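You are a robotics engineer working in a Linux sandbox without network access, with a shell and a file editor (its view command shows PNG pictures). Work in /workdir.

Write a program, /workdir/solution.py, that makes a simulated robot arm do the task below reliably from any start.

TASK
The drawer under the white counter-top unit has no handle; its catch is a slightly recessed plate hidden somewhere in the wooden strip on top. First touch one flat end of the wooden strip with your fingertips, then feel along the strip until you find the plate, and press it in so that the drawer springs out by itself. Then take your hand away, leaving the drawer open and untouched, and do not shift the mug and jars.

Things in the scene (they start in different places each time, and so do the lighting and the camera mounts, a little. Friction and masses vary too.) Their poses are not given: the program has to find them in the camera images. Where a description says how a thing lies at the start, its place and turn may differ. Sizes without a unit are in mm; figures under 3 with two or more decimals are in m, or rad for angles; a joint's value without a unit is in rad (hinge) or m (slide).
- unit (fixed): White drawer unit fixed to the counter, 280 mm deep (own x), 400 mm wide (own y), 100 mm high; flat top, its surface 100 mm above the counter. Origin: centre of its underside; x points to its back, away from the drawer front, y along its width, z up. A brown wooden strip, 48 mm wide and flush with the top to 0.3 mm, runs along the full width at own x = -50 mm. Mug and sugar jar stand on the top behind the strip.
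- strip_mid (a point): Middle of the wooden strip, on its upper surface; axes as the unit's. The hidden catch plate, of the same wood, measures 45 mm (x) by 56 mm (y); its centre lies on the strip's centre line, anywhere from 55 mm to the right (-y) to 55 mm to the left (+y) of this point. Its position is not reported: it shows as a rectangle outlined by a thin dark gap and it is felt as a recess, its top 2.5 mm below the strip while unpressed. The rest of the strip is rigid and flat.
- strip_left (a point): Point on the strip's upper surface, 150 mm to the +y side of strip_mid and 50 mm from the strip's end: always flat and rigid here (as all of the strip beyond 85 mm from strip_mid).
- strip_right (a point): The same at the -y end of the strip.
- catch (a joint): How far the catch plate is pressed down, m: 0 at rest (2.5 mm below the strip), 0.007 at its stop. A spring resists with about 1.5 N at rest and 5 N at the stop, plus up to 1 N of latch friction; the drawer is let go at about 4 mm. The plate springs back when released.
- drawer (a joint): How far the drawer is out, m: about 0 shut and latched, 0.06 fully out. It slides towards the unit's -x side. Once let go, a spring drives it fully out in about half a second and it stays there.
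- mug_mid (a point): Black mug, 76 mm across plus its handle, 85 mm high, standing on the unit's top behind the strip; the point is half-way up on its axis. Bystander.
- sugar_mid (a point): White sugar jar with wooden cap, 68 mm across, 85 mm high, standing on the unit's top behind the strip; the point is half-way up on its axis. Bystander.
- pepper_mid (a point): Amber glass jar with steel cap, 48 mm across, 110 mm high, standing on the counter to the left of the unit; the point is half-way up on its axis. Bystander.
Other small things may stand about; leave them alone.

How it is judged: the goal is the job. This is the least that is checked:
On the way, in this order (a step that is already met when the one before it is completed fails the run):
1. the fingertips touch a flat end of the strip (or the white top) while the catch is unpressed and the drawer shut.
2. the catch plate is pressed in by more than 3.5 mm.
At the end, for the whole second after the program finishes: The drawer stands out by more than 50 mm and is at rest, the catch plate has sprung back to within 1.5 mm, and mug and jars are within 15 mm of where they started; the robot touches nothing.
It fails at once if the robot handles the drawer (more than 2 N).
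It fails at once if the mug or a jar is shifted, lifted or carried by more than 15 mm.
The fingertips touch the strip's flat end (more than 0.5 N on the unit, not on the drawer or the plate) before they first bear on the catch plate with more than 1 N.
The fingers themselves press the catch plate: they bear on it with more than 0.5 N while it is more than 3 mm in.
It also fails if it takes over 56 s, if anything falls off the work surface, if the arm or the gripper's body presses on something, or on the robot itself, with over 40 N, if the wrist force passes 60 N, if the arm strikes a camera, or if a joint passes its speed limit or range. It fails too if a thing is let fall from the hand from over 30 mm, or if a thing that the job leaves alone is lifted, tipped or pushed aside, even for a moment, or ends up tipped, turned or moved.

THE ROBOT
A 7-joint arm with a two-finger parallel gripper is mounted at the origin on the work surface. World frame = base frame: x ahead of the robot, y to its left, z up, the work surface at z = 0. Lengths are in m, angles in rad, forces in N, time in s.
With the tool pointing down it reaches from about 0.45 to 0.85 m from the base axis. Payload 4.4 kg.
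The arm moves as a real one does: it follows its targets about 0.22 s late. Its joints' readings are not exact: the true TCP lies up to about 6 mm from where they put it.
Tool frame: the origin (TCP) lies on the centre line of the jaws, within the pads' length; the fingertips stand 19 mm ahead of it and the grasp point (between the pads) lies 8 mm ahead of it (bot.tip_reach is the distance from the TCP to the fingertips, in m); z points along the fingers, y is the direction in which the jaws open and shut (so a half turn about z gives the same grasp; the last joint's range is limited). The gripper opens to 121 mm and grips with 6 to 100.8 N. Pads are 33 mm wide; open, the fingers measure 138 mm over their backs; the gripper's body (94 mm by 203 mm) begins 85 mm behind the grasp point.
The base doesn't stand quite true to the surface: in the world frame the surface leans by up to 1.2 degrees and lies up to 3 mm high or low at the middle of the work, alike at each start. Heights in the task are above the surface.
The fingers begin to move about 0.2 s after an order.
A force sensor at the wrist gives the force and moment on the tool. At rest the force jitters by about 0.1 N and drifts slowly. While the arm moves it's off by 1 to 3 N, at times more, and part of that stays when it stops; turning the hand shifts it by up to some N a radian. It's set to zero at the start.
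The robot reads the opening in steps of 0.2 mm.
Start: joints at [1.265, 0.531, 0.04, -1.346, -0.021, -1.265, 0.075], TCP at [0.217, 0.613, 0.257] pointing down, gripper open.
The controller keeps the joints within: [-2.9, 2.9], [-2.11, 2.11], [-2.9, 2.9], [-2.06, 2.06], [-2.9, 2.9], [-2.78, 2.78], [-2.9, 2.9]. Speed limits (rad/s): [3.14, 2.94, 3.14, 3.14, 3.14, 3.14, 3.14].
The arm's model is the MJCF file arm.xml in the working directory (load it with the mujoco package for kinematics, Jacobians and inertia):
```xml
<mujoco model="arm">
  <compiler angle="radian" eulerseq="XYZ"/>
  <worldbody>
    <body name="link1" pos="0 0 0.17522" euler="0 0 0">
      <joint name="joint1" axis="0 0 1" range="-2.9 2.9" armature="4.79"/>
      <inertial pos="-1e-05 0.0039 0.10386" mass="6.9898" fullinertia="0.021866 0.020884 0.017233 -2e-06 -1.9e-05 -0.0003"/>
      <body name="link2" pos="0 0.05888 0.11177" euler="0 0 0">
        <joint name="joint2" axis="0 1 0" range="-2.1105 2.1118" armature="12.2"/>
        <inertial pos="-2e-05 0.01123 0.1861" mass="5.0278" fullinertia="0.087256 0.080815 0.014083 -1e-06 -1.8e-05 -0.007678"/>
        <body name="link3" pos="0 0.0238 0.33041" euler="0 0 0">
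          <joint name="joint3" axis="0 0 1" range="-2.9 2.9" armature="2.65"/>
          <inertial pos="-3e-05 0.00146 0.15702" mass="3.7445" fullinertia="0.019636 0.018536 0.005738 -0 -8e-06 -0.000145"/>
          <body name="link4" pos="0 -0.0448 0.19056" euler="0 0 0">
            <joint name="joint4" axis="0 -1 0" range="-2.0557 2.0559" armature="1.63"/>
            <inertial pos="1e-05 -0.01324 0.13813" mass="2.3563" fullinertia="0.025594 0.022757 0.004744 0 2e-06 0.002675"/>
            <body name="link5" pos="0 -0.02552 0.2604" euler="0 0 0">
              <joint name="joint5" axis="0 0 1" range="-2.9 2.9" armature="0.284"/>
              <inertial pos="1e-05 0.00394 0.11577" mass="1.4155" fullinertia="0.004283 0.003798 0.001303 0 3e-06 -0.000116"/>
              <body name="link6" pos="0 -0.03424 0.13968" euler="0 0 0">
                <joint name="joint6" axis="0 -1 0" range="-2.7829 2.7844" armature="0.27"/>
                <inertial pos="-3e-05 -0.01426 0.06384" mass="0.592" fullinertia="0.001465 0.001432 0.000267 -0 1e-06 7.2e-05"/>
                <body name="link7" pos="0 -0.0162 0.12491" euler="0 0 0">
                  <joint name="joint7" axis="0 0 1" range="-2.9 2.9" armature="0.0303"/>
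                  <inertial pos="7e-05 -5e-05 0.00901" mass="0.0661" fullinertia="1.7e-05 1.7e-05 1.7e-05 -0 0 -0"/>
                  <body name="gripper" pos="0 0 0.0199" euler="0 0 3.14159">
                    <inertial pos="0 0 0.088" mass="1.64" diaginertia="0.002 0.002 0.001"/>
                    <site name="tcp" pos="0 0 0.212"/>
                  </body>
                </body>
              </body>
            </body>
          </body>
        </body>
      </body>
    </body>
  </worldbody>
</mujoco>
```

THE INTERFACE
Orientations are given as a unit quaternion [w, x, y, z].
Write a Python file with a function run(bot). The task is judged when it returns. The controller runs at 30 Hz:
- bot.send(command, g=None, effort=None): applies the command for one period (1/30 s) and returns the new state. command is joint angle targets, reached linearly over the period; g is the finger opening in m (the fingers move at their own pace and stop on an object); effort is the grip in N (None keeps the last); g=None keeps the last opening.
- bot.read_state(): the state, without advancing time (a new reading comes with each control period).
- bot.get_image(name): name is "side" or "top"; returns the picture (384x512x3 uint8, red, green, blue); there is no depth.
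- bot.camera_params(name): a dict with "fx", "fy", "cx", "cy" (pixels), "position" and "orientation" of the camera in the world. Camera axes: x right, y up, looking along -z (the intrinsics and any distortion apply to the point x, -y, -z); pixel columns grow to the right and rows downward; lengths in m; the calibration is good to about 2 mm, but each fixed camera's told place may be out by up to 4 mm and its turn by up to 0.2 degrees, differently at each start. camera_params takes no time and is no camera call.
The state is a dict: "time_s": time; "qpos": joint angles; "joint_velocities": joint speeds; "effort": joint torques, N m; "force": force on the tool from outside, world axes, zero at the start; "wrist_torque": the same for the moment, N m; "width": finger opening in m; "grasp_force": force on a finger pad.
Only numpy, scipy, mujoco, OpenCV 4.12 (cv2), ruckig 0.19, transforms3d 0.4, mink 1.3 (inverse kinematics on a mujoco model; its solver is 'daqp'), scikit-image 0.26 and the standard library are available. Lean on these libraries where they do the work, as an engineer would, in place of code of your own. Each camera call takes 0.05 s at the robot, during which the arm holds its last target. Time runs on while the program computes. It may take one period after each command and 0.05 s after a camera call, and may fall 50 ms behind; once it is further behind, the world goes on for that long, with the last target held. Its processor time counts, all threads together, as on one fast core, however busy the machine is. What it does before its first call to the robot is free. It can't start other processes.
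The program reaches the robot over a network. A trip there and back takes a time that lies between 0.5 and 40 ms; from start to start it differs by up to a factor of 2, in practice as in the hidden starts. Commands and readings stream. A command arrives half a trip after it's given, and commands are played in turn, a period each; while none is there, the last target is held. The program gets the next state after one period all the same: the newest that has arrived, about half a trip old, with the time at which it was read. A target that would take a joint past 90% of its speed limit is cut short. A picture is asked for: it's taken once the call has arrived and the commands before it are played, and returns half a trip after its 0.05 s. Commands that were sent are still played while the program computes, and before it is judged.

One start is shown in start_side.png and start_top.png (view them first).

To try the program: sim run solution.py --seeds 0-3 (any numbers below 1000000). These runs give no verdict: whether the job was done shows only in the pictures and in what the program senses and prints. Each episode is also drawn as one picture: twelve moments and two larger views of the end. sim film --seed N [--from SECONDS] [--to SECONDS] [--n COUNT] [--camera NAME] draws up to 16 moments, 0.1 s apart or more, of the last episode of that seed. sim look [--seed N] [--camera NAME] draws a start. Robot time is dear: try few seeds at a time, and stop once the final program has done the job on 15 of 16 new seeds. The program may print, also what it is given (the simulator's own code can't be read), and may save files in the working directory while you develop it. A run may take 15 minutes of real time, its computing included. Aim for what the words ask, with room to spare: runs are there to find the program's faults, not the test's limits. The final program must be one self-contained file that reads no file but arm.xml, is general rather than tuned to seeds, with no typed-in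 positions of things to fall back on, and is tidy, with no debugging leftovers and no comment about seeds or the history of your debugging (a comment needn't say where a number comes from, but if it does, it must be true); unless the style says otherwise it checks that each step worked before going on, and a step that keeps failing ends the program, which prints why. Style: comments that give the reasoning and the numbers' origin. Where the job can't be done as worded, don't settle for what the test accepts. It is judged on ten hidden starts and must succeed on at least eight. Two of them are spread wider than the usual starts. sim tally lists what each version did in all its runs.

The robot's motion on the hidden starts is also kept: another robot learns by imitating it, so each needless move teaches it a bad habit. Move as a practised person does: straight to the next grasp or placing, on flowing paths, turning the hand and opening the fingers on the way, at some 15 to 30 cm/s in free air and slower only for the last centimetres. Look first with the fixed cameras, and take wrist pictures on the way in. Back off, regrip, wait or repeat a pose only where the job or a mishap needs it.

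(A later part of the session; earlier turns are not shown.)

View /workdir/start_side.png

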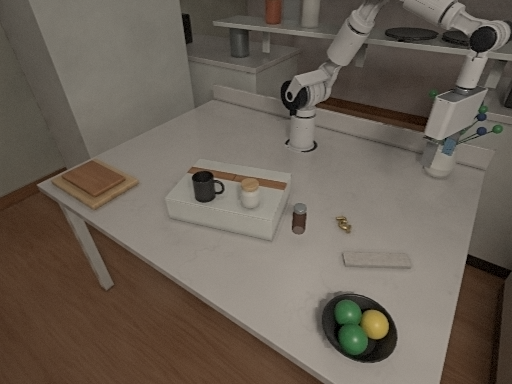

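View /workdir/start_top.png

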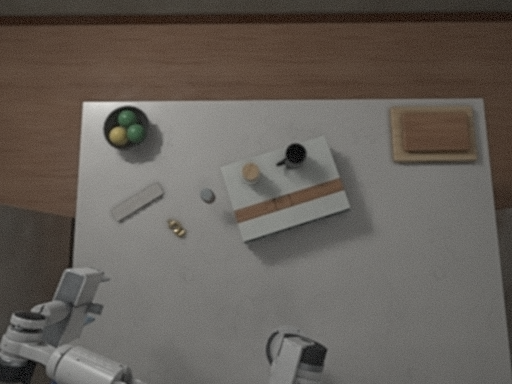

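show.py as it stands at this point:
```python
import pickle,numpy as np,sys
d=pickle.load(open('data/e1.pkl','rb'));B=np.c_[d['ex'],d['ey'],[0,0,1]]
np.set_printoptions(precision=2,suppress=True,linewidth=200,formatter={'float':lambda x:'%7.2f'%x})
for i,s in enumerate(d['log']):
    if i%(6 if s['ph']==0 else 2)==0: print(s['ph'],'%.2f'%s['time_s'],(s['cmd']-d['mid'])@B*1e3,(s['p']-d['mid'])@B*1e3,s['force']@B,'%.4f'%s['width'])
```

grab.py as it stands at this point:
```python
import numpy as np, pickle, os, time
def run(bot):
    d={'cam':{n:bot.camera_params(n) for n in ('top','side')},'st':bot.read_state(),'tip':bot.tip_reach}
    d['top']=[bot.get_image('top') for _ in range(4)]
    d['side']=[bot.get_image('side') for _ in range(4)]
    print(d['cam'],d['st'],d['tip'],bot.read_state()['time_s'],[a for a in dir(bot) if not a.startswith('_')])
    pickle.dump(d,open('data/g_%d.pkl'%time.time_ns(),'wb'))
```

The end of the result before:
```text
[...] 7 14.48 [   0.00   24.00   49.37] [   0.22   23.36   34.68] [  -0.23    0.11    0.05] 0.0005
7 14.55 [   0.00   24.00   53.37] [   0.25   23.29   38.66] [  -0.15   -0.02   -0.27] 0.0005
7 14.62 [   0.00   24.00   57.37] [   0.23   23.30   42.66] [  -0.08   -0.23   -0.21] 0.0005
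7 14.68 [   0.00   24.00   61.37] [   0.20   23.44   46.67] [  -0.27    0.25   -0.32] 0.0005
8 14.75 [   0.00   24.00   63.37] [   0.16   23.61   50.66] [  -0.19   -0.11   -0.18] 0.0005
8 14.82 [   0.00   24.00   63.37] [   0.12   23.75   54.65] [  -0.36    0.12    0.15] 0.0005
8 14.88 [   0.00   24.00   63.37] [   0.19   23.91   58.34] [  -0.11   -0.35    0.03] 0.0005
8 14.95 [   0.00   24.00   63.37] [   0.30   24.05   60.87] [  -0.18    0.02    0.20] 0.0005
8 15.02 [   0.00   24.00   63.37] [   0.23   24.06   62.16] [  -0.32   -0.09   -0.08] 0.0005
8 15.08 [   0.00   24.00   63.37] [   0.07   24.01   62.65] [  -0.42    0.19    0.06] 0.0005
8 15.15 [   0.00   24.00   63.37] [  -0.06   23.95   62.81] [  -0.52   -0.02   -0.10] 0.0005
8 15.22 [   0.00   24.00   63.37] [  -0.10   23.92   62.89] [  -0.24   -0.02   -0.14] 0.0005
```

```bash
cd /workdir; python -c "
import pickle,cv2,numpy as np
d=pickle.load(open('data/e1.pkl','rb'))
ims=[cv2.resize(d['pics'][k][1][120:250,180:300,::-1],None,fx=5,fy=5,interpolation=cv2.INTER_CUBIC) for k in 'abc']
cv2.imwrite('/tmp/a.png',np.clip(np.hstack(ims)*1.4,0,255).astype(np.uint8))"
```

View /tmp/a.png

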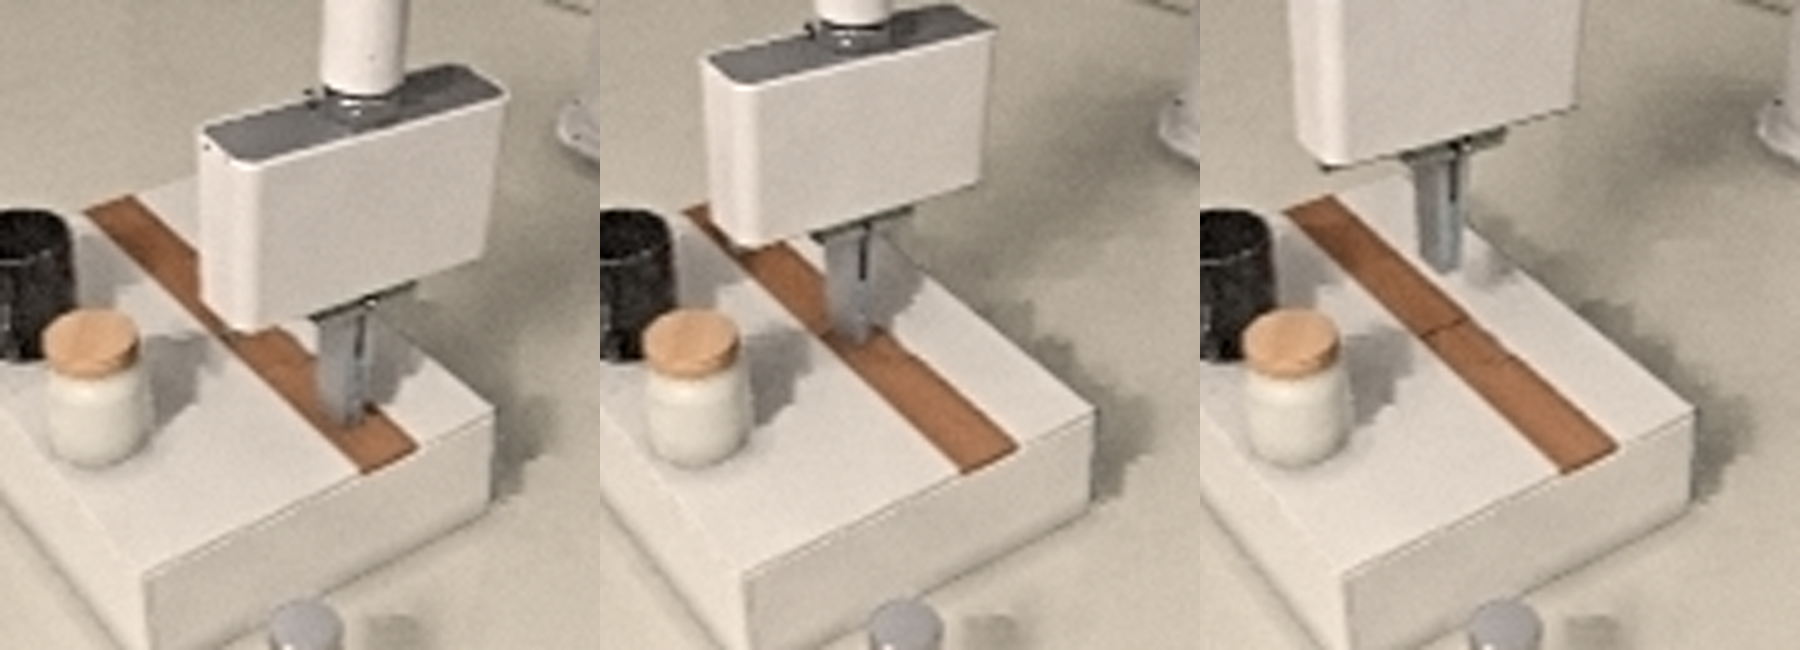

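```bash
cd /workdir; cat > solution.py <<'E'
"""Open the handle-less drawer by finding its catch plate by touch.

The top camera finds the wooden strip. The shut fingers land on its left end,
slide along it under a light load until they drop into the plate's recess,
press the plate in and lift away. The top camera then confirms the drawer.

Fingertip positions are given in the strip's frame: origin at strip_mid, x to
the unit's back, y to its left, z up. Units are m, s, N and rad.
"""
from collections import deque

import cv2
import mink
import mujoco
import numpy as np
from ruckig import InputParameter, OutputParameter, Ruckig, Synchronization, Trajectory
from scipy.interpolate import BPoly
from scipy.spatial.transform import Rotation, Slerp
from skimage.measure import label, regionprops
from transforms3d.quaternions import quat2mat

DT = 1 / 30

# From the task description.
TOP_HEIGHT = 0.100
STRIP_LENGTH, STRIP_WIDTH = 0.400, 0.048
FRONT_X = -0.090           # the unit's front: half its 280 mm less the strip's 50 mm
FLAT_END_Y = 0.150         # strip_left
PLATE_RANGE = 0.055        # the plate's centre is at most this far from strip_mid
RECESS = 0.0025
CATCH_RELEASE, CATCH_STOP = 0.004, 0.007

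# The shut fingertips measure about 33 by 17 mm. With the jaws across the strip
# they have 14 mm to spare on either side of the 45 mm plate (6 mm the other way
# round, which is less than the camera's and the arm's errors together).
# The gripper's body then reaches back to the mug and jar and is only 11 mm
# higher than they are, so the hand leans to the front: 6 degrees draws the
# body's back edge in by 10 mm and raises it by as much.
LEAN = np.radians(6)

# Measured on this arm.
STIFFNESS = 9000.0         # N/m, fingertips against the strip
FREE_TRAVEL = 0.027        # from dropping into the recess to meeting its far wall

# The top's height is uncertain by 6 mm (arm) + 3 mm (surface) + 3 mm (its lean).
HEIGHT_DOUBT = 0.013
AIR_SPEED = 0.28
# The arm runs on for a quarter of a second, so this speed bounds a landing to
# STIFFNESS * 0.25 s * 0.01 m/s = 22 N.
TOUCH_SPEED = 0.010
# At this speed the same delay carries the fingers 10 mm: short of the plate's middle.
SLIDE_SPEED = 0.040
# Well above the force sensor's error (1 to 3 N) and the joints' friction.
SLIDE_FORCE = 6.0
# The plate resists with 6 N at most; twice that is something rigid.
RIGID_FORCE = 12.0
# Fingertip plus sliding friction stay far below this; the task's limit is 60 N.
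ALARM_FORCE = 40.0


class Failure(Exception):
    """A step did not work; the message says why."""


# ---------------------------------------------------------------- seeing

def take_picture(bot, frames=2):
    """Top picture, averaged against the camera's noise."""
    return np.mean([bot.get_image("top") for _ in range(frames)], axis=0, dtype=np.float32)


def colours_at(picture, camera, points):
    """Colours that the picture shows at a 2-D grid of world points."""
    local = (points - camera["position"]) @ quat2mat(camera["orientation"])
    column = camera["cx"] - camera["fx"] * local[..., 0] / local[..., 2]
    row = camera["cy"] + camera["fy"] * local[..., 1] / local[..., 2]
    return cv2.remap(picture, column.astype(np.float32), row.astype(np.float32), cv2.INTER_LINEAR)


def grid(xs, ys, z):
    x, y = np.meshgrid(xs, ys, indexing="ij")
    return np.dstack([x, y, np.full_like(x, z)])


def brownness(colours):
    """Red less blue as a share of the brightness, which shadows hardly change."""
    return (colours[..., 0] - colours[..., 2]) / (colours.sum(axis=-1) + 1)


class Strip:
    """The strip's frame in the world."""

    def __init__(self, middle, yaw):
        self.middle = np.append(middle, TOP_HEIGHT)
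        self.axes = Rotation.from_euler("z", yaw).as_matrix()

    def to_world(self, points):
        return self.middle + points @ self.axes.T

    def from_world(self, points):
        return (points - self.middle) @ self.axes


def find_strip(picture, camera):
    """The brown patch of the strip's size in the plane of the unit's top, or None."""
    cell = 0.003  # a little finer than a pixel
    plane = grid(np.arange(0.15, 0.95, cell), np.arange(-0.65, 0.65, cell), TOP_HEIGHT)
    brown = brownness(cv2.GaussianBlur(colours_at(picture, camera, plane), (0, 0), 0.8))
    brown -= np.median(brown)  # most of the view is white counter: this is the light's tint
    best, least_misfit = None, 1.0
    # The wood reads 0.12 to 0.15; several levels allow for glare and odd light.
    for level in (0.03, 0.05, 0.07, 0.09):
        for patch in regionprops(label(brown > level)):
            if not 0.5 < patch.area * cell**2 / (STRIP_LENGTH * STRIP_WIDTH) < 1.6:
                continue
            points = plane[tuple(patch.coords.T)][:, :2]
            variances, directions = np.linalg.eigh(np.cov(points.T))
            width, length = np.sqrt(12 * variances)  # a bar's variance is its size squared / 12
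            misfit = np.hypot((width - STRIP_WIDTH) / 0.015, (length - STRIP_LENGTH) / 0.025)
            if misfit < least_misfit:
                middle = points.mean(axis=0)
                # The drawer faces the robot, so the unit's back is the far side.
                back = directions[:, 0] * np.sign(directions[:, 0] @ middle)
                best, least_misfit = Strip(middle, np.arctan2(back[1], back[0])), misfit
    return best


def drawer_is_out(before, after, camera, strip):
    return True


# ---------------------------------------------------------------- moving

class Arm:
    """Steers the fingertips in the strip's frame and reports what they feel."""

    ELBOW_SWING, ELBOW_BEND = 2, 3  # joint indices

    def __init__(self, bot, model, strip):
        self.bot, self.strip = bot, strip
        self.state = bot.read_state()
        self.sensed = mink.Configuration(model, self.state["qpos"])
        self.planned = mink.Configuration(model, self.state["qpos"])
        self.hand_task = mink.FrameTask("tcp", "site", position_cost=1.0, orientation_cost=0.3)
        # The seventh freedom is fixed by giving joint 3 a target of its own.
        self.swing_task = mink.PostureTask(model, cost=0.02 * np.eye(7)[self.ELBOW_SWING])
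        self.limits = [mink.ConfigurationLimit(model)]
        self.bend_limit = model.jnt_range[self.ELBOW_BEND, 1]

        # Pointing down, jaws across the strip, fingertips leading towards the back.
        self.attitude = strip.axes @ Rotation.from_euler(
            "xzy", [np.pi, np.pi / 2, -LEAN]).as_matrix()
        self.swing = self.choose_swing()

        self.force_zero = np.zeros(3)
        self.generator, self.motion, self.next = Ruckig(3, DT), InputParameter(3), OutputParameter(3)
        self.motion.synchronization = Synchronization.No
        self.motion.max_acceleration = [0.3, 0.3, 0.8]
        self.motion.max_jerk = [6.0, 6.0, 20.0]

    @property
    def tip(self):
        """Where the joint readings put the fingertips."""
        pose = self.sensed.get_transform_frame_to_world("tcp", "site")
        return self.strip.from_world(pose.apply(np.array([0, 0, self.bot.tip_reach])))

    @property
    def force(self):
        return self.state["force"] @ self.strip.axes - self.force_zero

    def solve(self, tip, attitude, swing, iterations=2):
        """Joint angles for a fingertip pose, continuing from the last solution."""
        tcp = self.strip.to_world(np.asarray(tip)) - self.bot.tip_reach * attitude[:, 2]
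        self.hand_task.set_target(
            mink.SE3.from_rotation_and_translation(mink.SO3.from_matrix(attitude), tcp))
        self.swing_task.set_target(np.full(7, swing))
        for _ in range(iterations):
            velocity = mink.solve_ik(self.planned, [self.hand_task, self.swing_task], DT,
                                     "daqp", damping=1e-6, limits=self.limits)
            self.planned.integrate_inplace(velocity, DT)
        return self.planned.q

    def choose_swing(self):
        """The least swing of the elbow with which the whole slide is within reach.

        Close to the base the elbow would have to bend past its limit; swinging
        it out sideways brings the hand up to 10 cm nearer at the same bend.
        """
        start = self.planned.q

        def reaches(y, swing):
            q = self.solve([0, y, -HEIGHT_DOUBT], self.attitude, swing, iterations=5)
            miss = np.linalg.norm(self.hand_task.compute_error(self.planned))
            return miss < 1e-3 and abs(q[self.ELBOW_BEND]) < self.bend_limit - 0.05

        for share in np.linspace(0.2, 1, 5):  # lead the solver there as the arm will go
            self.solve(self.tip + share * ([0, FLAT_END_Y, 0] - self.tip), self.attitude,
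                       start[self.ELBOW_SWING])
        for swing in np.arange(start[self.ELBOW_SWING], -1.5, -0.15):
            if all(reaches(y, swing) for y in np.linspace(FLAT_END_Y, -0.085, 4)):
                self.planned.update(start)
                return swing
        raise Failure("the strip is out of the arm's reach")

    def command(self, tip, attitude, swing):
        """One control period; the fingers are always told to be shut."""
        self.state = self.bot.send(self.solve(tip, attitude, swing), g=0.0)
        self.sensed.update(self.state["qpos"])

    def steer(self, target, across=SLIDE_SPEED, along=SLIDE_SPEED, vertical=SLIDE_SPEED):
        """One period of smooth motion towards a target, each axis at its own top speed."""
        self.motion.target_position = list(target)
        self.motion.max_velocity = [across, along, vertical]
        self.generator.update(self.motion, self.next)
        self.next.pass_to_input(self.motion)
        self.command(self.next.new_position, self.attitude, self.swing)

    @property
    def aim(self):
        """The fingertip position last commanded by steer."""
        return np.array(self.motion.current_position)

    def check_force(self, doing):
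        if np.linalg.norm(self.force) > ALARM_FORCE:
            raise Failure(f"the hand met {np.linalg.norm(self.force):.0f} N while {doing}")

    def swoop_to(self, goal):
        """One arc from the start that ends going straight down at TOUCH_SPEED."""
        start = self.tip
        # Leaving level and arriving from above keeps the fingers over the pepper jar.
        knots = [start, start + [0.5, 0.5, 0] * (goal - start), goal + [0, 0, 0.07], goal]
        path = BPoly(np.array(knots)[:, None], [0, 1])
        shares = np.linspace(0, 1, 400)
        lengths = np.append(0, np.cumsum(np.linalg.norm(np.diff(path(shares), axis=0), axis=1)))

        pace, timing = InputParameter(1), Trajectory(1)
        pace.target_position, pace.target_velocity = [lengths[-1]], [TOUCH_SPEED]
        pace.max_velocity, pace.max_acceleration, pace.max_jerk = [AIR_SPEED], [0.5], [2.5]
        Ruckig(1).calculate(pace, timing)

        first = self.sensed.get_transform_frame_to_world("tcp", "site").rotation().as_matrix()
        turn = Slerp([0, 1], Rotation.from_matrix([first, self.attitude]))
        first_swing = self.state["qpos"][self.ELBOW_SWING]
        for t in np.linspace(0, timing.duration, int(timing.duration / DT) + 1)[1:]:
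            done = timing.at_time(t)[0][0]
            share = min(done / (0.95 * lengths[-1]), 1.0)
            blend = share**2 * (3 - 2 * share)
            self.command(path(np.interp(done, lengths, shares)), turn(blend).as_matrix(),
                         first_swing + blend * (self.swing - first_swing))
            if np.linalg.norm(self.force) > RIGID_FORCE:
                raise Failure("the hand ran into something on its way to the strip")
        self.motion.current_position = list(goal)
        self.motion.current_velocity = [0, 0, -TOUCH_SPEED]


# ---------------------------------------------------------------- the job

def touch_down(arm):
    """Lower the fingertips until they meet the top, and zero the force on the way."""
    floor = np.append(arm.aim[:2], -HEIGHT_DOUBT - 0.004)
    # The sensor's error drifts slowly while a landing gains 3 N in a period or two.
    recent = deque([arm.force], maxlen=9)
    while arm.tip[2] > floor[2] + 0.001:
        arm.steer(floor, vertical=TOUCH_SPEED)
        free = np.median(recent, axis=0)
        if arm.force[2] - free[2] > 3.0:
            arm.force_zero += free
            return
        recent.append(arm.force)
    raise Failure("felt no surface where the camera shows the strip")


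def feel_for_recess(arm, x, end_y):
    """Slide along the line x; return the last firm spot before a recess, None at end_y."""
    direction = np.sign(end_y - arm.tip[1])
    # The target is held this far below the fingertips' own height. They thus follow
    # the top's slope at a steady load, and sink as soon as nothing carries them.
    bite = SLIDE_FORCE / STIFFNESS
    firm = deque([arm.tip], maxlen=6)
    while (end_y - arm.tip[1]) * direction > 0.003:
        bite += np.clip(0.0004 * (SLIDE_FORCE - arm.force[2]), -0.002, 0.002) * DT
        arm.steer([x, end_y, arm.tip[2] - bite])
        arm.check_force("sliding along the strip")
        tip, load = arm.tip, arm.force[2]
        unloaded = load < 0.25 * SLIDE_FORCE
        sunk = tip[2] < firm[0][2] - 0.001
        if abs(tip[1]) < PLATE_RANGE + FREE_TRAVEL / 2 + 0.015 and (unloaded or sunk):
            return np.array([x, firm[-1][1], max(p[2] for p in firm)])
        if not unloaded:
            firm.append(tip)
    return None


def press(arm, spot):
    """Press at a spot on the strip's surface; True if it gave way as the catch does."""
    target = spot - [0, 0, RECESS + CATCH_STOP - 0.0005]
    deep_enough = spot[2] - (RECESS + CATCH_RELEASE + 0.0012)
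    for _ in range(60):
        arm.steer(target, vertical=0.012)
        if arm.tip[2] < deep_enough:
            return True
        if arm.force[2] > RIGID_FORCE:
            break
    return False


def lift(arm, height=0.12):
    target = np.append(arm.aim[:2], height)
    for _ in range(60):
        arm.steer(target, vertical=0.2)
        if arm.tip[2] > height - 0.002:
            return


def find_and_press(arm):
    direction = -1
    for x in (0.0, 0.010, -0.010):
        end_y = direction * (PLATE_RANGE + FREE_TRAVEL)
        while (edge := feel_for_recess(arm, x, end_y)) is not None:
            spot = edge + [0, direction * FREE_TRAVEL / 2, 0]
            if press(arm, spot):
                return spot
        direction = -direction
    raise Failure("felt no plate along the strip")


def run(bot):
    model = mujoco.MjModel.from_xml_path("arm.xml")
    camera = bot.camera_params("top")
    before = take_picture(bot)
    strip = find_strip(before, camera)
    arm = Arm(bot, model, strip)
    arm.swoop_to(np.array([0, FLAT_END_Y, HEIGHT_DOUBT]))
    touch_down(arm)
    print('touch', arm.tip, arm.swing, arm.force_zero)
    print('pressed', find_and_press(arm))
    lift(arm)
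    after = take_picture(bot)
E
cat > mkdev.sh <<'E'
#!/bin/bash
# dev.py = solution.py plus a recorder
sed 's/^def run(bot):/def _run(bot):/' ${1:-solution.py} > dev.py
cat >> dev.py <<'P'

def run(bot):
    import pickle,time,sys
    rec=dict(log=[],pics=[],cam={n:bot.camera_params(n) for n in('top','side')})
    oc=Arm.command
    def cmd(self,tip,att,sw):
        oc(self,tip,att,sw);f=sys._getframe(1)
        ph=f.f_back.f_code.co_name if f.f_code.co_name=='steer' else f.f_code.co_name
        rec['log'].append(dict(self.state,cmd=np.array(tip),p=self.tip,f=self.force,ph=ph));rec['mid']=self.strip.middle;rec['axes']=self.strip.axes
    Arm.command=cmd
    ot=take_picture
    def tp(*a,**k):
        p=ot(*a,**k);rec['pics'].append(p);return p
    globals()['take_picture']=tp
    try: _run(bot)
    finally:
        rec['side']=bot.get_image('side');n='data/r_%d.pkl'%time.time_ns();pickle.dump(rec,open(n,'wb'));print(n)
P
E
chmod +x mkdev.sh; ./mkdev.sh
cat > show.py <<'E'
import pickle,numpy as np,sys
d=pickle.load(open(sys.argv[1],'rb'))
np.set_printoptions(precision=2,suppress=True,linewidth=200,formatter={'float':lambda x:'%7.2f'%x})
for i,s in enumerate(d['log']):
    if i%(8 if s['ph'] in('swoop_to','lift') else int(sys.argv[2]))==0: print(s['ph'][:5],'%.2f'%s['time_s'],s['cmd']*1e3,s['p']*1e3,s['f'])
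E
cat > off.py <<'E'
import pickle,glob,time,numpy as np,mujoco,solution as S
m=mujoco.MjModel.from_xml_path('arm.xml')
for f in sorted(glob.glob('data/g_*')):
    d=pickle.load(open(f,'rb'))
    class B:
        tip_reach=.019
        def read_state(s): return d['st']
    t=time.process_time();s=S.find_strip(np.mean(d['top'][:2],0,dtype=np.float32),d['cam']['top']);t1=time.process_time()
    a=S.Arm(B(),m,s);print(s.middle.round(4),np.degrees(np.arctan2(s.axes[1,0],s.axes[0,0])).round(1),round(a.swing,2),round(t1-t,3),round(time.process_time()-t1,3))
print(s.axes.T@a.attitude)
E
python off.py
```

```text
[0.545  0.0533 0.1   ] -7.8 0.04 0.023 0.004
[0.4991 0.0139 0.1   ] 16.5 -0.41 0.01 0.004
[ 0.623  -0.1003  0.1   ] 4.2 0.04 0.009 0.003
[ 0.6022 -0.0188  0.1   ] -16.7 0.04 0.009 0.003
[ 0.4448 -0.0212  0.1   ] -16.8 -1.01 0.009 0.007
[0.4933 0.0952 0.1   ] 17.2 -0.26 0.008 0.004
[0.5619 0.0107 0.1   ] 4.4 0.04 0.009 0.003
[ 0.4936 -0.0014  0.1   ] -12.0 -0.41 0.008 0.006
[ 0.5289 -0.0377  0.1   ] -15.5 -0.11 0.009 0.004
[ 0.4885 -0.0925  0.1   ] 9.5 -0.56 0.009 0.004
[ 0.466  -0.0031  0.1   ] -17.0 -0.71 0.008 0.007
[ 0.5208 -0.0355  0.1   ] -12.7 -0.11 0.008 0.004
[[ 1.72216170e-16  9.94521895e-01  1.04528463e-01]
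 [ 1.00000000e+00 -1.62471209e-16  1.52242585e-18]
 [ 2.08166817e-17  1.04528463e-01 -9.94521895e-01]]
```

```bash
cd /workdir; sim run dev.py --seeds 0-1; for f in $(ls data/r_*|tail -2); do echo $f; python show.py $f 2; done
```

```text
seed 0: ran (10.6 s)
  peaks (forces smoothed over 0.04 s; joint_speed as a share of its limit): {'wrist_N': 20.45, 'joint_speed': 0.15}
  printed:
    touch [2.12133129e-05 1.50016432e-01 5.84077589e-03] 0.040356801674470096 [-0.29626571  0.11723658 -0.03181705]
    pressed [0.         0.04724654 0.00533206]
    data/r_1799224171426132421.pkl
seed 1: ran (11.97 s)
  peaks (forces smoothed over 0.04 s; joint_speed as a share of its limit): {'wrist_N': 25.59, 'joint_speed': 0.18}
  printed:
    touch [4.05159845e-05 1.49994484e-01 3.26789036e-03] 0.0403535989566234 [-0.10461359  0.58620732 -0.09815567]
    pressed [ 0.         -0.01434941  0.00323712]
    data/r_1799224171758318501.pkl
seed 0 drawn, picture: /workdir/pics/film_15_0.png
seed 1 drawn, picture: /workdir/pics/film_15_1.png
2 run
data/r_1799224171426132421.pkl
swoop 0.19 [-551.03  493.65  137.76] [-551.03  493.66  137.77] [   0.04    0.04    0.02]
swoop 0.46 [-541.61  487.78  137.74] [-550.89  493.41  137.59] [  -0.33    0.17    0.08]
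swoop 0.72 [-503.10  463.76  137.22] [-537.70  485.02  137.14] [  -1.11    0.09   -0.29]
swoop 0.99 [-441.55  425.38  134.94] [-496.27  459.78  137.09] [  -0.66    0.74   -0.39]
swoop 1.26 [-377.72  385.57  130.70] [-435.43  422.41  135.10] [  -0.45    0.09    0.02]
swoop 1.52 [-314.01  345.83  124.45] [-371.87  382.75  130.75] [  -0.71    0.34    0.23]
swoop 1.79 [-250.48  306.21  115.97] [-308.37  342.99  124.32] [  -0.89    0.24   -0.39]
swoop 2.06 [-187.25  266.78  104.79] [-245.02  303.41  116.19] [  -0.13    0.11    0.05]
swoop 2.33 [-124.57  227.69   89.98] [-181.99  264.03  105.10] [  -0.09    0.89    0.49]
swoop 2.59 [ -63.16  189.39   69.24] [-120.25  224.27   89.25] [  -0.72   -0.12    0.03]
swoop 2.86 [ -14.59  159.10   40.61] [ -59.71  186.44   67.78] [   0.13   -0.40    0.28]
swoop 3.12 [  -0.25  150.16   16.65] [ -15.32  158.27   39.01] [   0.73   -0.44   -0.48]
touch 3.33 [   0.00  150.00   12.67] [  -3.10  151.54   21.01] [   0.48   -0.47   -0.81]
touch 3.39 [   0.00  150.00   12.00] [  -1.45  151.34   18.08] [  -0.02   -0.16   -0.24]
touch 3.46 [   0.00  150.00   11.33] [  -0.75  151.22   16.12] [  -0.35    0.15   -0.05]
touch 3.52 [   0.00  150.00   10.67] [  -0.46  151.15   14.79] [  -0.25    0.26   -0.31]
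touch 3.59 [   0.00  150.00   10.00] [  -0.30  151.07   13.77] [  -0.51    0.31   -0.17]
touch 3.66 [   0.00  150.00    9.33] [  -0.19  150.94   12.84] [  -0.33   -0.04   -0.30]
touch 3.73 [   0.00  150.00    8.67] [  -0.14  150.78   11.94] [  -0.53   -0.03   -0.19]
touch 3.79 [   0.00  150.00    8.00] [  -0.10  150.59   11.05] [  -0.19   -0.01   -0.09]
touch 3.86 [   0.00  150.00    7.33] [  -0.07  150.43   10.20] [  -0.21   -0.06   -0.04]
touch 3.92 [   0.00  150.00    6.67] [  -0.05  150.30    9.40] [  -0.37    0.08   -0.20]
touch 3.99 [   0.00  150.00    6.00] [  -0.03  150.19    8.64] [  -0.39    0.33    0.12]
touch 4.06 [   0.00  150.00    5.33] [  -0.01  150.13    7.91] [  -0.31    0.22    0.16]
touch 4.12 [   0.00  150.00    4.67] [   0.00  150.07    7.20] [  -0.20   -0.01   -0.04]
touch 4.19 [   0.00  150.00    4.00] [   0.01  150.03    6.51] [  -0.23    0.09   -0.03]
touch 4.26 [   0.00  150.00    3.33] [   0.02  150.02    5.84] [  -0.64   -0.00    3.93]
feel_ 4.33 [   0.00  149.71    3.57] [   0.05  150.01    5.74] [  -3.75   -0.35   11.85]
feel_ 4.39 [   0.00  148.21    5.13] [   0.06  150.02    5.71] [  -5.55   -0.94   16.25]
feel_ 4.46 [   0.00  145.67    5.31] [   0.06  150.02    5.68] [  -6.41   -0.92   19.09]
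feel_ 4.53 [   0.00  143.00    5.43] [   0.08  149.97    5.68] [  -7.57    2.51   18.49]
feel_ 4.59 [   0.00  140.33    5.55] [   0.08  149.94    5.72] [  -5.98    5.25   14.08]
feel_ 4.66 [   0.00  137.67    5.72] [   0.08  149.88    5.76] [  -4.60    8.69   10.26]
feel_ 4.72 [   0.00  135.00    5.88] [   0.32  148.81    5.81] [  -0.82    7.08    6.21]
feel_ 4.79 [   0.00  132.33    5.94] [   0.52  146.20    5.82] [  -0.25    5.70    5.30]
feel_ 4.86 [   0.00  129.67    5.92] [   0.53  143.21    5.82] [   0.30    4.73    4.56]
feel_ 4.92 [   0.00  127.00    5.88] [   0.47  140.20    5.82] [   0.32    4.85    4.44]
feel_ 4.99 [   0.00  124.33    5.84] [   0.33  137.06    5.81] [   0.61    4.74    4.46]
feel_ 5.06 [   0.00  121.67    5.78] [   0.19  133.71    5.81] [   0.35    4.39    4.12]
feel_ 5.12 [   0.00  119.00    5.72] [   0.14  130.24    5.80] [  -0.50    4.18    4.01]
feel_ 5.19 [   0.00  116.33    5.67] [   0.17  126.92    5.80] [  -0.08    3.71    4.39]
feel_ 5.26 [   0.00  113.67    5.62] [   0.19  123.95    5.79] [   0.22    4.33    4.68]
feel_ 5.33 [   0.00  111.00    5.57] [   0.19  121.19    5.79] [   0.08    4.97    4.14]
feel_ 5.39 [   0.00  108.33    5.52] [   0.20  118.53    5.78] [  -0.12    5.38    4.74]
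feel_ 5.46 [   0.00  105.67    5.49] [   0.21  115.91    5.76] [  -0.11    5.06    5.24]
feel_ 5.53 [   0.00  103.00    5.46] [   0.23  113.32    5.76] [   0.11    5.29    5.46]
feel_ 5.59 [   0.00  100.33    5.44] [   0.26  110.74    5.75] [  -0.44    5.75    5.52]
feel_ 5.66 [   0.00   97.67    5.42] [   0.29  108.14    5.75] [   0.13    5.99    5.67]
feel_ 5.72 [   0.00   95.00    5.41] [   0.32  105.51    5.74] [   0.52    5.73    5.99]
feel_ 5.79 [   0.00   92.33    5.41] [   0.34  102.90    5.74] [   0.25    5.82    6.02]
feel_ 5.86 [   0.00   89.67    5.40] [   0.35  100.25    5.73] [   0.15    6.21    5.86]
feel_ 5.92 [   0.00   87.00    5.39] [   0.36   97.60    5.73] [   0.38    6.13    6.18]
feel_ 5.99 [   0.00   84.33    5.39] [   0.36   94.94    5.72] [   0.24    6.61    6.00]
feel_ 6.06 [   0.00   81.67    5.38] [   0.37   92.29    5.72] [   0.13    6.41    5.89]
feel_ 6.12 [   0.00   79.00    5.37] [   0.37   89.62    5.72] [  -0.04    6.38    5.76]
feel_ 6.19 [   0.00   76.33    5.37] [   0.37   86.96    5.71] [   0.17    5.99    5.84]
feel_ 6.26 [   0.00   73.67    5.35] [   0.37   84.27    5.70] [  -0.08    5.88    5.86]
feel_ 6.33 [   0.00   71.00    5.34] [   0.35   81.60    5.68] [  -0.09    5.95    6.22]
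feel_ 6.39 [   0.00   68.33    5.32] [   0.33   78.90    5.66] [   0.26    5.89    5.80]
feel_ 6.46 [   0.00   65.67    5.28] [   0.31   76.18    5.63] [   0.12    5.67    5.50]
feel_ 6.53 [   0.00   63.00    5.22] [   0.25   73.36    5.56] [   0.12    4.74    4.96]
feel_ 6.59 [   0.00   60.33    5.09] [   0.11   70.45    5.42] [   0.16    4.57    4.15]
feel_ 6.66 [   0.00   57.67    4.92] [   0.07   67.71    5.33] [   0.23    6.02    5.50]
feel_ 6.72 [   0.00   55.00    4.86] [   0.08   65.06    5.29] [   0.39    5.20    5.10]
feel_ 6.79 [   0.00   52.33    4.78] [   0.05   62.30    5.19] [   0.10    4.40    4.24]
feel_ 6.86 [   0.00   49.67    4.64] [  -0.48   58.66    4.74] [   0.29    0.17    0.20]
press 6.92 [   0.00   47.29    3.94] [  -1.07   54.59    4.12] [  -0.51   -0.14    0.12]
press 6.99 [   0.00   46.13    3.14] [  -0.77   51.74    3.98] [   0.18   -0.01   -0.00]
press 7.06 [   0.00   46.28    2.34] [  -0.39   49.48    3.97] [   0.03   -0.15    0.08]
press 7.12 [   0.00   47.08    1.54] [  -0.12   47.54    3.80] [  -0.12   -0.13    0.36]
press 7.19 [   0.00   47.25    0.74] [   0.02   46.28    3.38] [   0.18   -0.03    0.13]
press 7.26 [   0.00   47.25   -0.06] [   0.11   46.13    3.11] [  -1.90    0.85    4.99]
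press 7.33 [   0.00   47.25   -0.86] [   0.13   46.16    2.90] [  -1.86   -0.14    5.21]
press 7.39 [   0.00   47.25   -1.66] [   0.14   46.21    2.31] [  -1.64   -1.05    5.39]
press 7.46 [   0.00   47.25   -2.46] [   0.15   46.23    1.53] [  -1.40   -1.53    5.44]
press 7.53 [   0.00   47.25   -3.26] [   0.17   46.22    0.73] [  -1.25   -1.43    5.78]
press 7.59 [   0.00   47.25   -3.67] [   0.20   46.23   -0.04] [  -1.38   -1.49    6.16]
press 7.66 [   0.00   47.25   -3.67] [   0.33   46.25   -0.81] [   0.45   -1.44    2.84]
press 7.72 [   0.00   47.25   -3.67] [   0.34   46.24   -1.71] [  -0.22   -1.57    3.25]
press 7.79 [   0.00   47.25   -3.67] [   0.36   46.23   -2.42] [   0.05   -1.44    3.64]
lift 7.92 [   0.00   47.25    1.52] [   0.35   46.30   -3.10] [   0.45   -2.63    4.18]
lift 8.19 [   0.00   47.25   47.33] [  -1.05   46.96    5.76] [  -0.22    0.40   -1.31]
lift 8.46 [   0.00   47.25  100.29] [  -0.12   47.75   51.60] [  -0.11   -0.08   -0.01]
lift 8.72 [   0.00   47.25  120.00] [   0.41   48.00  101.11] [   0.74    0.15    1.22]
lift 8.99 [   0.00   47.25  120.00] [  -0.19   47.76  117.83] [   0.06   -0.33    0.40]
data/r_1799224171758318501.pkl
swoop 0.17 [-401.07  509.69  137.77] [-401.09  509.70  137.77] [   0.03   -0.04   -0.12]
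swoop 0.44 [-392.91  502.37  137.74] [-400.93  509.33  137.54] [  -0.41    0.31    0.03]
swoop 0.71 [-359.46  472.38  137.00] [-388.86  498.36  137.12] [  -0.78    0.70   -0.73]
swoop 0.97 [-305.81  424.26  133.74] [-351.90  465.99  136.71] [   0.17    0.51   -0.07]
swoop 1.24 [-250.15  374.34  127.63] [-298.62  418.82  133.56] [  -0.17    0.27   -0.18]
swoop 1.51 [-194.72  324.63  118.49] [-243.20  369.11  127.19] [  -0.12    0.40    0.27]
swoop 1.77 [-139.68  275.27  105.73] [-187.99  319.45  117.67] [  -0.63    0.52   -0.01]
swoop 2.04 [ -85.44  226.62   87.96] [-133.19  270.23  104.92] [  -0.48    0.49    0.44]
swoop 2.31 [ -34.04  180.53   61.74] [ -79.21  221.89   86.68] [   0.66    0.42    0.79]
swoop 2.58 [  -3.95  153.54   29.93] [ -30.36  177.65   59.51] [   0.62    0.55   -0.09]
swoop 2.84 [  -0.01  150.01   13.80] [  -4.96  153.93   28.55] [   0.81   -0.30   -0.36]
touch 2.98 [   0.00  150.00   12.33] [  -1.92  151.19   18.83] [  -0.22    0.02   -0.57]
touch 3.04 [   0.00  150.00   11.67] [  -1.26  150.91   16.34] [   0.20    0.08   -0.26]
touch 3.11 [   0.00  150.00   11.00] [  -0.81  150.88   14.84] [   0.16    0.24   -0.13]
touch 3.17 [   0.00  150.00   10.33] [  -0.51  150.88   13.81] [   0.22    0.36    0.14]
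touch 3.24 [   0.00  150.00    9.67] [  -0.31  150.83   12.94] [   0.11    0.51    0.08]
touch 3.31 [   0.00  150.00    9.00] [  -0.21  150.72   12.10] [   0.03    0.50    0.01]
touch 3.38 [   0.00  150.00    8.33] [  -0.14  150.58   11.26] [  -0.10    0.38    0.10]
touch 3.44 [   0.00  150.00    7.67] [  -0.10  150.43   10.43] [   0.03    0.30    0.42]
touch 3.51 [   0.00  150.00    7.00] [  -0.07  150.30    9.64] [  -0.10    0.49    0.13]
touch 3.58 [   0.00  150.00    6.33] [  -0.04  150.20    8.87] [   0.31    0.47    0.02]
touch 3.64 [   0.00  150.00    5.67] [  -0.01  150.13    8.16] [   0.47    0.49   -0.20]
touch 3.71 [   0.00  150.00    5.00] [  -0.01  150.08    7.45] [   0.25    0.52   -0.24]
touch 3.77 [   0.00  150.00    4.33] [   0.01  150.03    6.75] [   0.18    0.63   -0.12]
touch 3.84 [   0.00  150.00    3.67] [   0.01  150.01    6.07] [   0.03    0.59   -0.13]
touch 3.91 [   0.00  150.00    3.00] [   0.00  150.00    5.38] [  -0.15    0.49    0.13]
touch 3.98 [   0.00  150.00    2.33] [   0.01  149.99    4.72] [  -0.10    0.52   -0.03]
touch 4.04 [   0.00  150.00    1.67] [   0.00  150.00    4.05] [  -0.10    0.64    0.05]
touch 4.11 [   0.00  150.00    1.00] [   0.01  150.00    3.38] [  -0.17    0.55    2.18]
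feel_ 4.17 [   0.00  149.96    0.46] [   0.04  149.99    3.25] [  -4.12   -0.29   14.50]
feel_ 4.24 [   0.00  149.12    1.87] [   0.05  149.99    3.22] [  -6.38   -0.87   19.33]
feel_ 4.31 [   0.00  147.00    2.82] [   0.07  150.00    3.19] [  -8.06   -1.13   23.93]
feel_ 4.38 [   0.00  144.33    2.98] [   0.06  149.97    3.17] [  -8.36    0.33   24.61]
feel_ 4.44 [   0.00  141.67    3.12] [   0.08  149.93    3.23] [  -7.84    3.95   18.80]
feel_ 4.51 [   0.00  139.00    3.31] [   0.08  149.88    3.26] [  -6.38    7.79   13.56]
feel_ 4.58 [   0.00  136.33    3.48] [   0.23  149.46    3.34] [  -2.30    8.24    8.00]
feel_ 4.64 [   0.00  133.67    3.59] [   0.56  147.14    3.36] [  -0.18    6.01    6.49]
feel_ 4.71 [   0.00  131.00    3.61] [   0.64  144.21    3.38] [   0.48    4.40    4.91]
feel_ 4.78 [   0.00  128.33    3.59] [   0.56  141.15    3.39] [   0.45    4.23    4.78]
feel_ 4.84 [   0.00  125.67    3.56] [   0.39  137.93    3.38] [   0.62    4.22    4.48]
feel_ 4.91 [   0.00  123.00    3.52] [   0.24  134.37    3.40] [   0.14    3.55    4.04]
feel_ 4.97 [   0.00  120.33    3.47] [   0.16  130.82    3.39] [   0.14    3.05    4.04]
feel_ 5.04 [   0.00  117.67    3.42] [   0.16  127.52    3.41] [  -0.02    3.36    3.99]
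feel_ 5.11 [   0.00  115.00    3.38] [   0.14  124.60    3.41] [   0.28    3.44    3.98]
feel_ 5.17 [   0.00  112.33    3.32] [   0.14  121.85    3.40] [   0.10    3.41    4.10]
feel_ 5.24 [   0.00  109.67    3.27] [   0.13  119.22    3.41] [   0.10    4.11    3.80]
feel_ 5.31 [   0.00  107.00    3.22] [   0.14  116.62    3.41] [  -0.09    4.00    4.37]
feel_ 5.38 [   0.00  104.33    3.18] [   0.17  114.04    3.42] [  -0.02    4.06    4.24]
feel_ 5.44 [   0.00  101.67    3.14] [   0.19  111.47    3.41] [   0.17    4.37    4.98]
feel_ 5.51 [   0.00   99.00    3.11] [   0.22  108.91    3.41] [   0.06    4.86    5.45]
feel_ 5.58 [   0.00   96.33    3.10] [   0.26  106.35    3.41] [   0.27    5.23    5.61]
feel_ 5.64 [   0.00   93.67    3.08] [   0.31  103.77    3.41] [   0.08    5.46    5.60]
feel_ 5.71 [   0.00   91.00    3.09] [   0.36  101.17    3.42] [  -0.17    5.35    5.42]
feel_ 5.78 [   0.00   88.33    3.08] [   0.39   98.54    3.43] [  -0.11    5.73    6.06]
feel_ 5.84 [   0.00   85.67    3.09] [   0.41   95.90    3.43] [   0.23    5.57    6.08]
feel_ 5.91 [   0.00   83.00    3.09] [   0.42   93.26    3.43] [  -0.28    6.04    5.88]
feel_ 5.97 [   0.00   80.33    3.10] [   0.43   90.61    3.44] [  -0.56    5.61    6.03]
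feel_ 6.04 [   0.00   77.67    3.09] [   0.44   87.93    3.44] [   0.19    5.49    6.31]
feel_ 6.11 [   0.00   75.00    3.12] [   0.43   85.28    3.44] [  -0.03    6.08    6.07]
feel_ 6.17 [   0.00   72.33    3.12] [   0.43   82.60    3.44] [  -0.16    5.67    6.12]
feel_ 6.24 [   0.00   69.67    3.13] [   0.42   79.92    3.45] [  -0.11    5.91    6.35]
feel_ 6.31 [   0.00   67.00    3.13] [   0.41   77.23    3.44] [   0.03    5.63    5.85]
feel_ 6.38 [   0.00   64.33    3.12] [   0.39   74.55    3.43] [  -0.30    5.66    5.80]
feel_ 6.44 [   0.00   61.67    3.11] [   0.36   71.85    3.42] [   0.29    5.66    5.79]
feel_ 6.51 [   0.00   59.00    3.09] [   0.33   69.12    3.40] [   0.61    5.07    5.71]
feel_ 6.58 [   0.00   56.33    3.04] [   0.27   66.36    3.35] [   0.13    5.08    5.54]
feel_ 6.64 [   0.00   53.67    2.97] [   0.16   63.50    3.27] [   0.48    3.98    4.68]
feel_ 6.71 [   0.00   51.00    2.84] [   0.08   60.81    3.18] [  -0.45    5.25    6.54]
feel_ 6.78 [   0.00   48.33    2.80] [   0.15   58.31    3.19] [  -0.14    5.55    5.85]
feel_ 6.84 [   0.00   45.67    2.81] [   0.24   55.80    3.19] [  -0.26    6.58    6.14]
feel_ 6.91 [   0.00   43.00    2.82] [   0.33   53.28    3.20] [  -0.29    6.50    6.70]
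feel_ 6.97 [   0.00   40.33    2.85] [   0.40   50.69    3.20] [  -0.15    6.85    7.19]
feel_ 7.04 [   0.00   37.67    2.89] [   0.44   48.06    3.21] [   0.33    6.73    6.86]
feel_ 7.11 [   0.00   35.00    2.92] [   0.45   45.39    3.22] [  -0.13    6.89    7.14]
feel_ 7.17 [   0.00   32.33    2.96] [   0.45   42.71    3.23] [  -0.19    6.52    6.69]
feel_ 7.24 [   0.00   29.67    2.98] [   0.42   39.99    3.23] [   0.09    6.05    6.43]
feel_ 7.31 [   0.00   27.00    3.00] [   0.40   37.29    3.25] [  -0.09    5.96    6.79]
feel_ 7.38 [   0.00   24.33    3.03] [   0.36   34.57    3.24] [  -0.02    5.88    6.69]
feel_ 7.44 [   0.00   21.67    3.06] [   0.32   31.88    3.25] [  -0.17    6.08    6.64]
feel_ 7.51 [   0.00   19.00    3.08] [   0.28   29.17    3.25] [  -0.05    5.67    6.60]
feel_ 7.58 [   0.00   16.33    3.09] [   0.26   26.48    3.26] [  -0.00    5.80    6.44]
feel_ 7.64 [   0.00   13.67    3.11] [   0.22   23.78    3.27] [   0.16    5.60    6.24]
feel_ 7.71 [   0.00   11.00    3.12] [   0.20   21.08    3.28] [   0.42    5.76    6.25]
feel_ 7.78 [   0.00    8.33    3.13] [   0.17   18.39    3.27] [   0.34    5.57    6.54]
feel_ 7.84 [   0.00    5.67    3.14] [   0.14   15.70    3.27] [  -0.08    5.94    6.20]
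feel_ 7.91 [   0.00    3.00    3.15] [   0.11   13.01    3.27] [   0.19    5.34    6.06]
feel_ 7.97 [   0.00    0.33    3.14] [   0.08   10.31    3.27] [   0.56    5.37    6.08]
feel_ 8.04 [   0.00   -2.33    3.14] [   0.04    7.61    3.25] [   0.05    5.13    5.69]
feel_ 8.11 [   0.00   -5.00    3.11] [  -0.01    4.88    3.23] [   0.29    5.05    5.63]
feel_ 8.18 [   0.00   -7.67    3.08] [  -0.09    2.10    3.19] [   0.42    4.48    5.25]
feel_ 8.24 [   0.00  -10.33    3.00] [  -0.26   -0.85    3.07] [   0.26    3.08    2.90]
press 8.31 [   0.00  -12.96    2.77] [  -0.95   -4.68    2.67] [  -0.36   -0.22    0.34]
press 8.38 [   0.00  -14.79    2.01] [  -1.23   -8.07    2.38] [  -0.08   -0.69    0.57]
press 8.44 [   0.00  -15.29    1.21] [  -0.90  -10.56    2.35] [   0.00   -0.25   -0.05]
press 8.51 [   0.00  -14.70    0.41] [  -0.52  -12.76    2.27] [   0.24   -0.50    0.35]
press 8.57 [   0.00  -14.35   -0.39] [  -0.29  -14.39    1.98] [   0.22   -0.61   -0.02]
press 8.64 [   0.00  -14.35   -1.19] [  -0.09  -15.16    1.71] [  -0.07   -0.47    0.36]
press 8.71 [   0.00  -14.35   -1.99] [   0.12  -15.25    1.34] [   0.12   -0.45    0.33]
press 8.78 [   0.00  -14.35   -2.79] [   0.16  -15.22    0.77] [  -1.27   -0.90    5.36]
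press 8.84 [   0.00  -14.35   -3.59] [   0.18  -15.18    0.03] [  -0.95   -1.98    5.70]
press 8.91 [   0.00  -14.35   -4.39] [   0.17  -15.15   -0.86] [  -0.95   -2.75    5.86]
press 8.97 [   0.00  -14.35   -5.19] [   0.20  -15.15   -1.67] [  -1.05   -2.60    6.23]
press 9.04 [   0.00  -14.35   -5.76] [   0.23  -15.16   -2.44] [  -0.79   -2.68    6.54]
press 9.11 [   0.00  -14.35   -5.76] [   0.33  -15.13   -3.29] [   0.33   -3.05    3.52]
press 9.18 [   0.00  -14.35   -5.76] [   0.35  -15.13   -4.16] [   0.74   -2.75    4.03]
lift 9.24 [   0.00  -14.35   -5.64] [   0.35  -15.11   -4.78] [   0.84   -3.08    4.38]
lift 9.51 [   0.00  -14.35   25.24] [  -0.11  -14.81   -3.35] [   2.27   -1.75    1.98]
lift 9.78 [   0.00  -14.35   78.57] [  -0.87  -13.87   31.65] [  -0.10   -0.70    0.28]
lift 10.04 [   0.00  -14.35  118.23] [  -0.18  -13.41   83.50] [   1.00   -0.45    0.85]
lift 10.31 [   0.00  -14.35  120.00] [   0.03  -13.27  115.54] [   0.63   -0.42    0.88]
```

View /workdir/pics/film_15_0.png

View /workdir/pics/film_15_1.png

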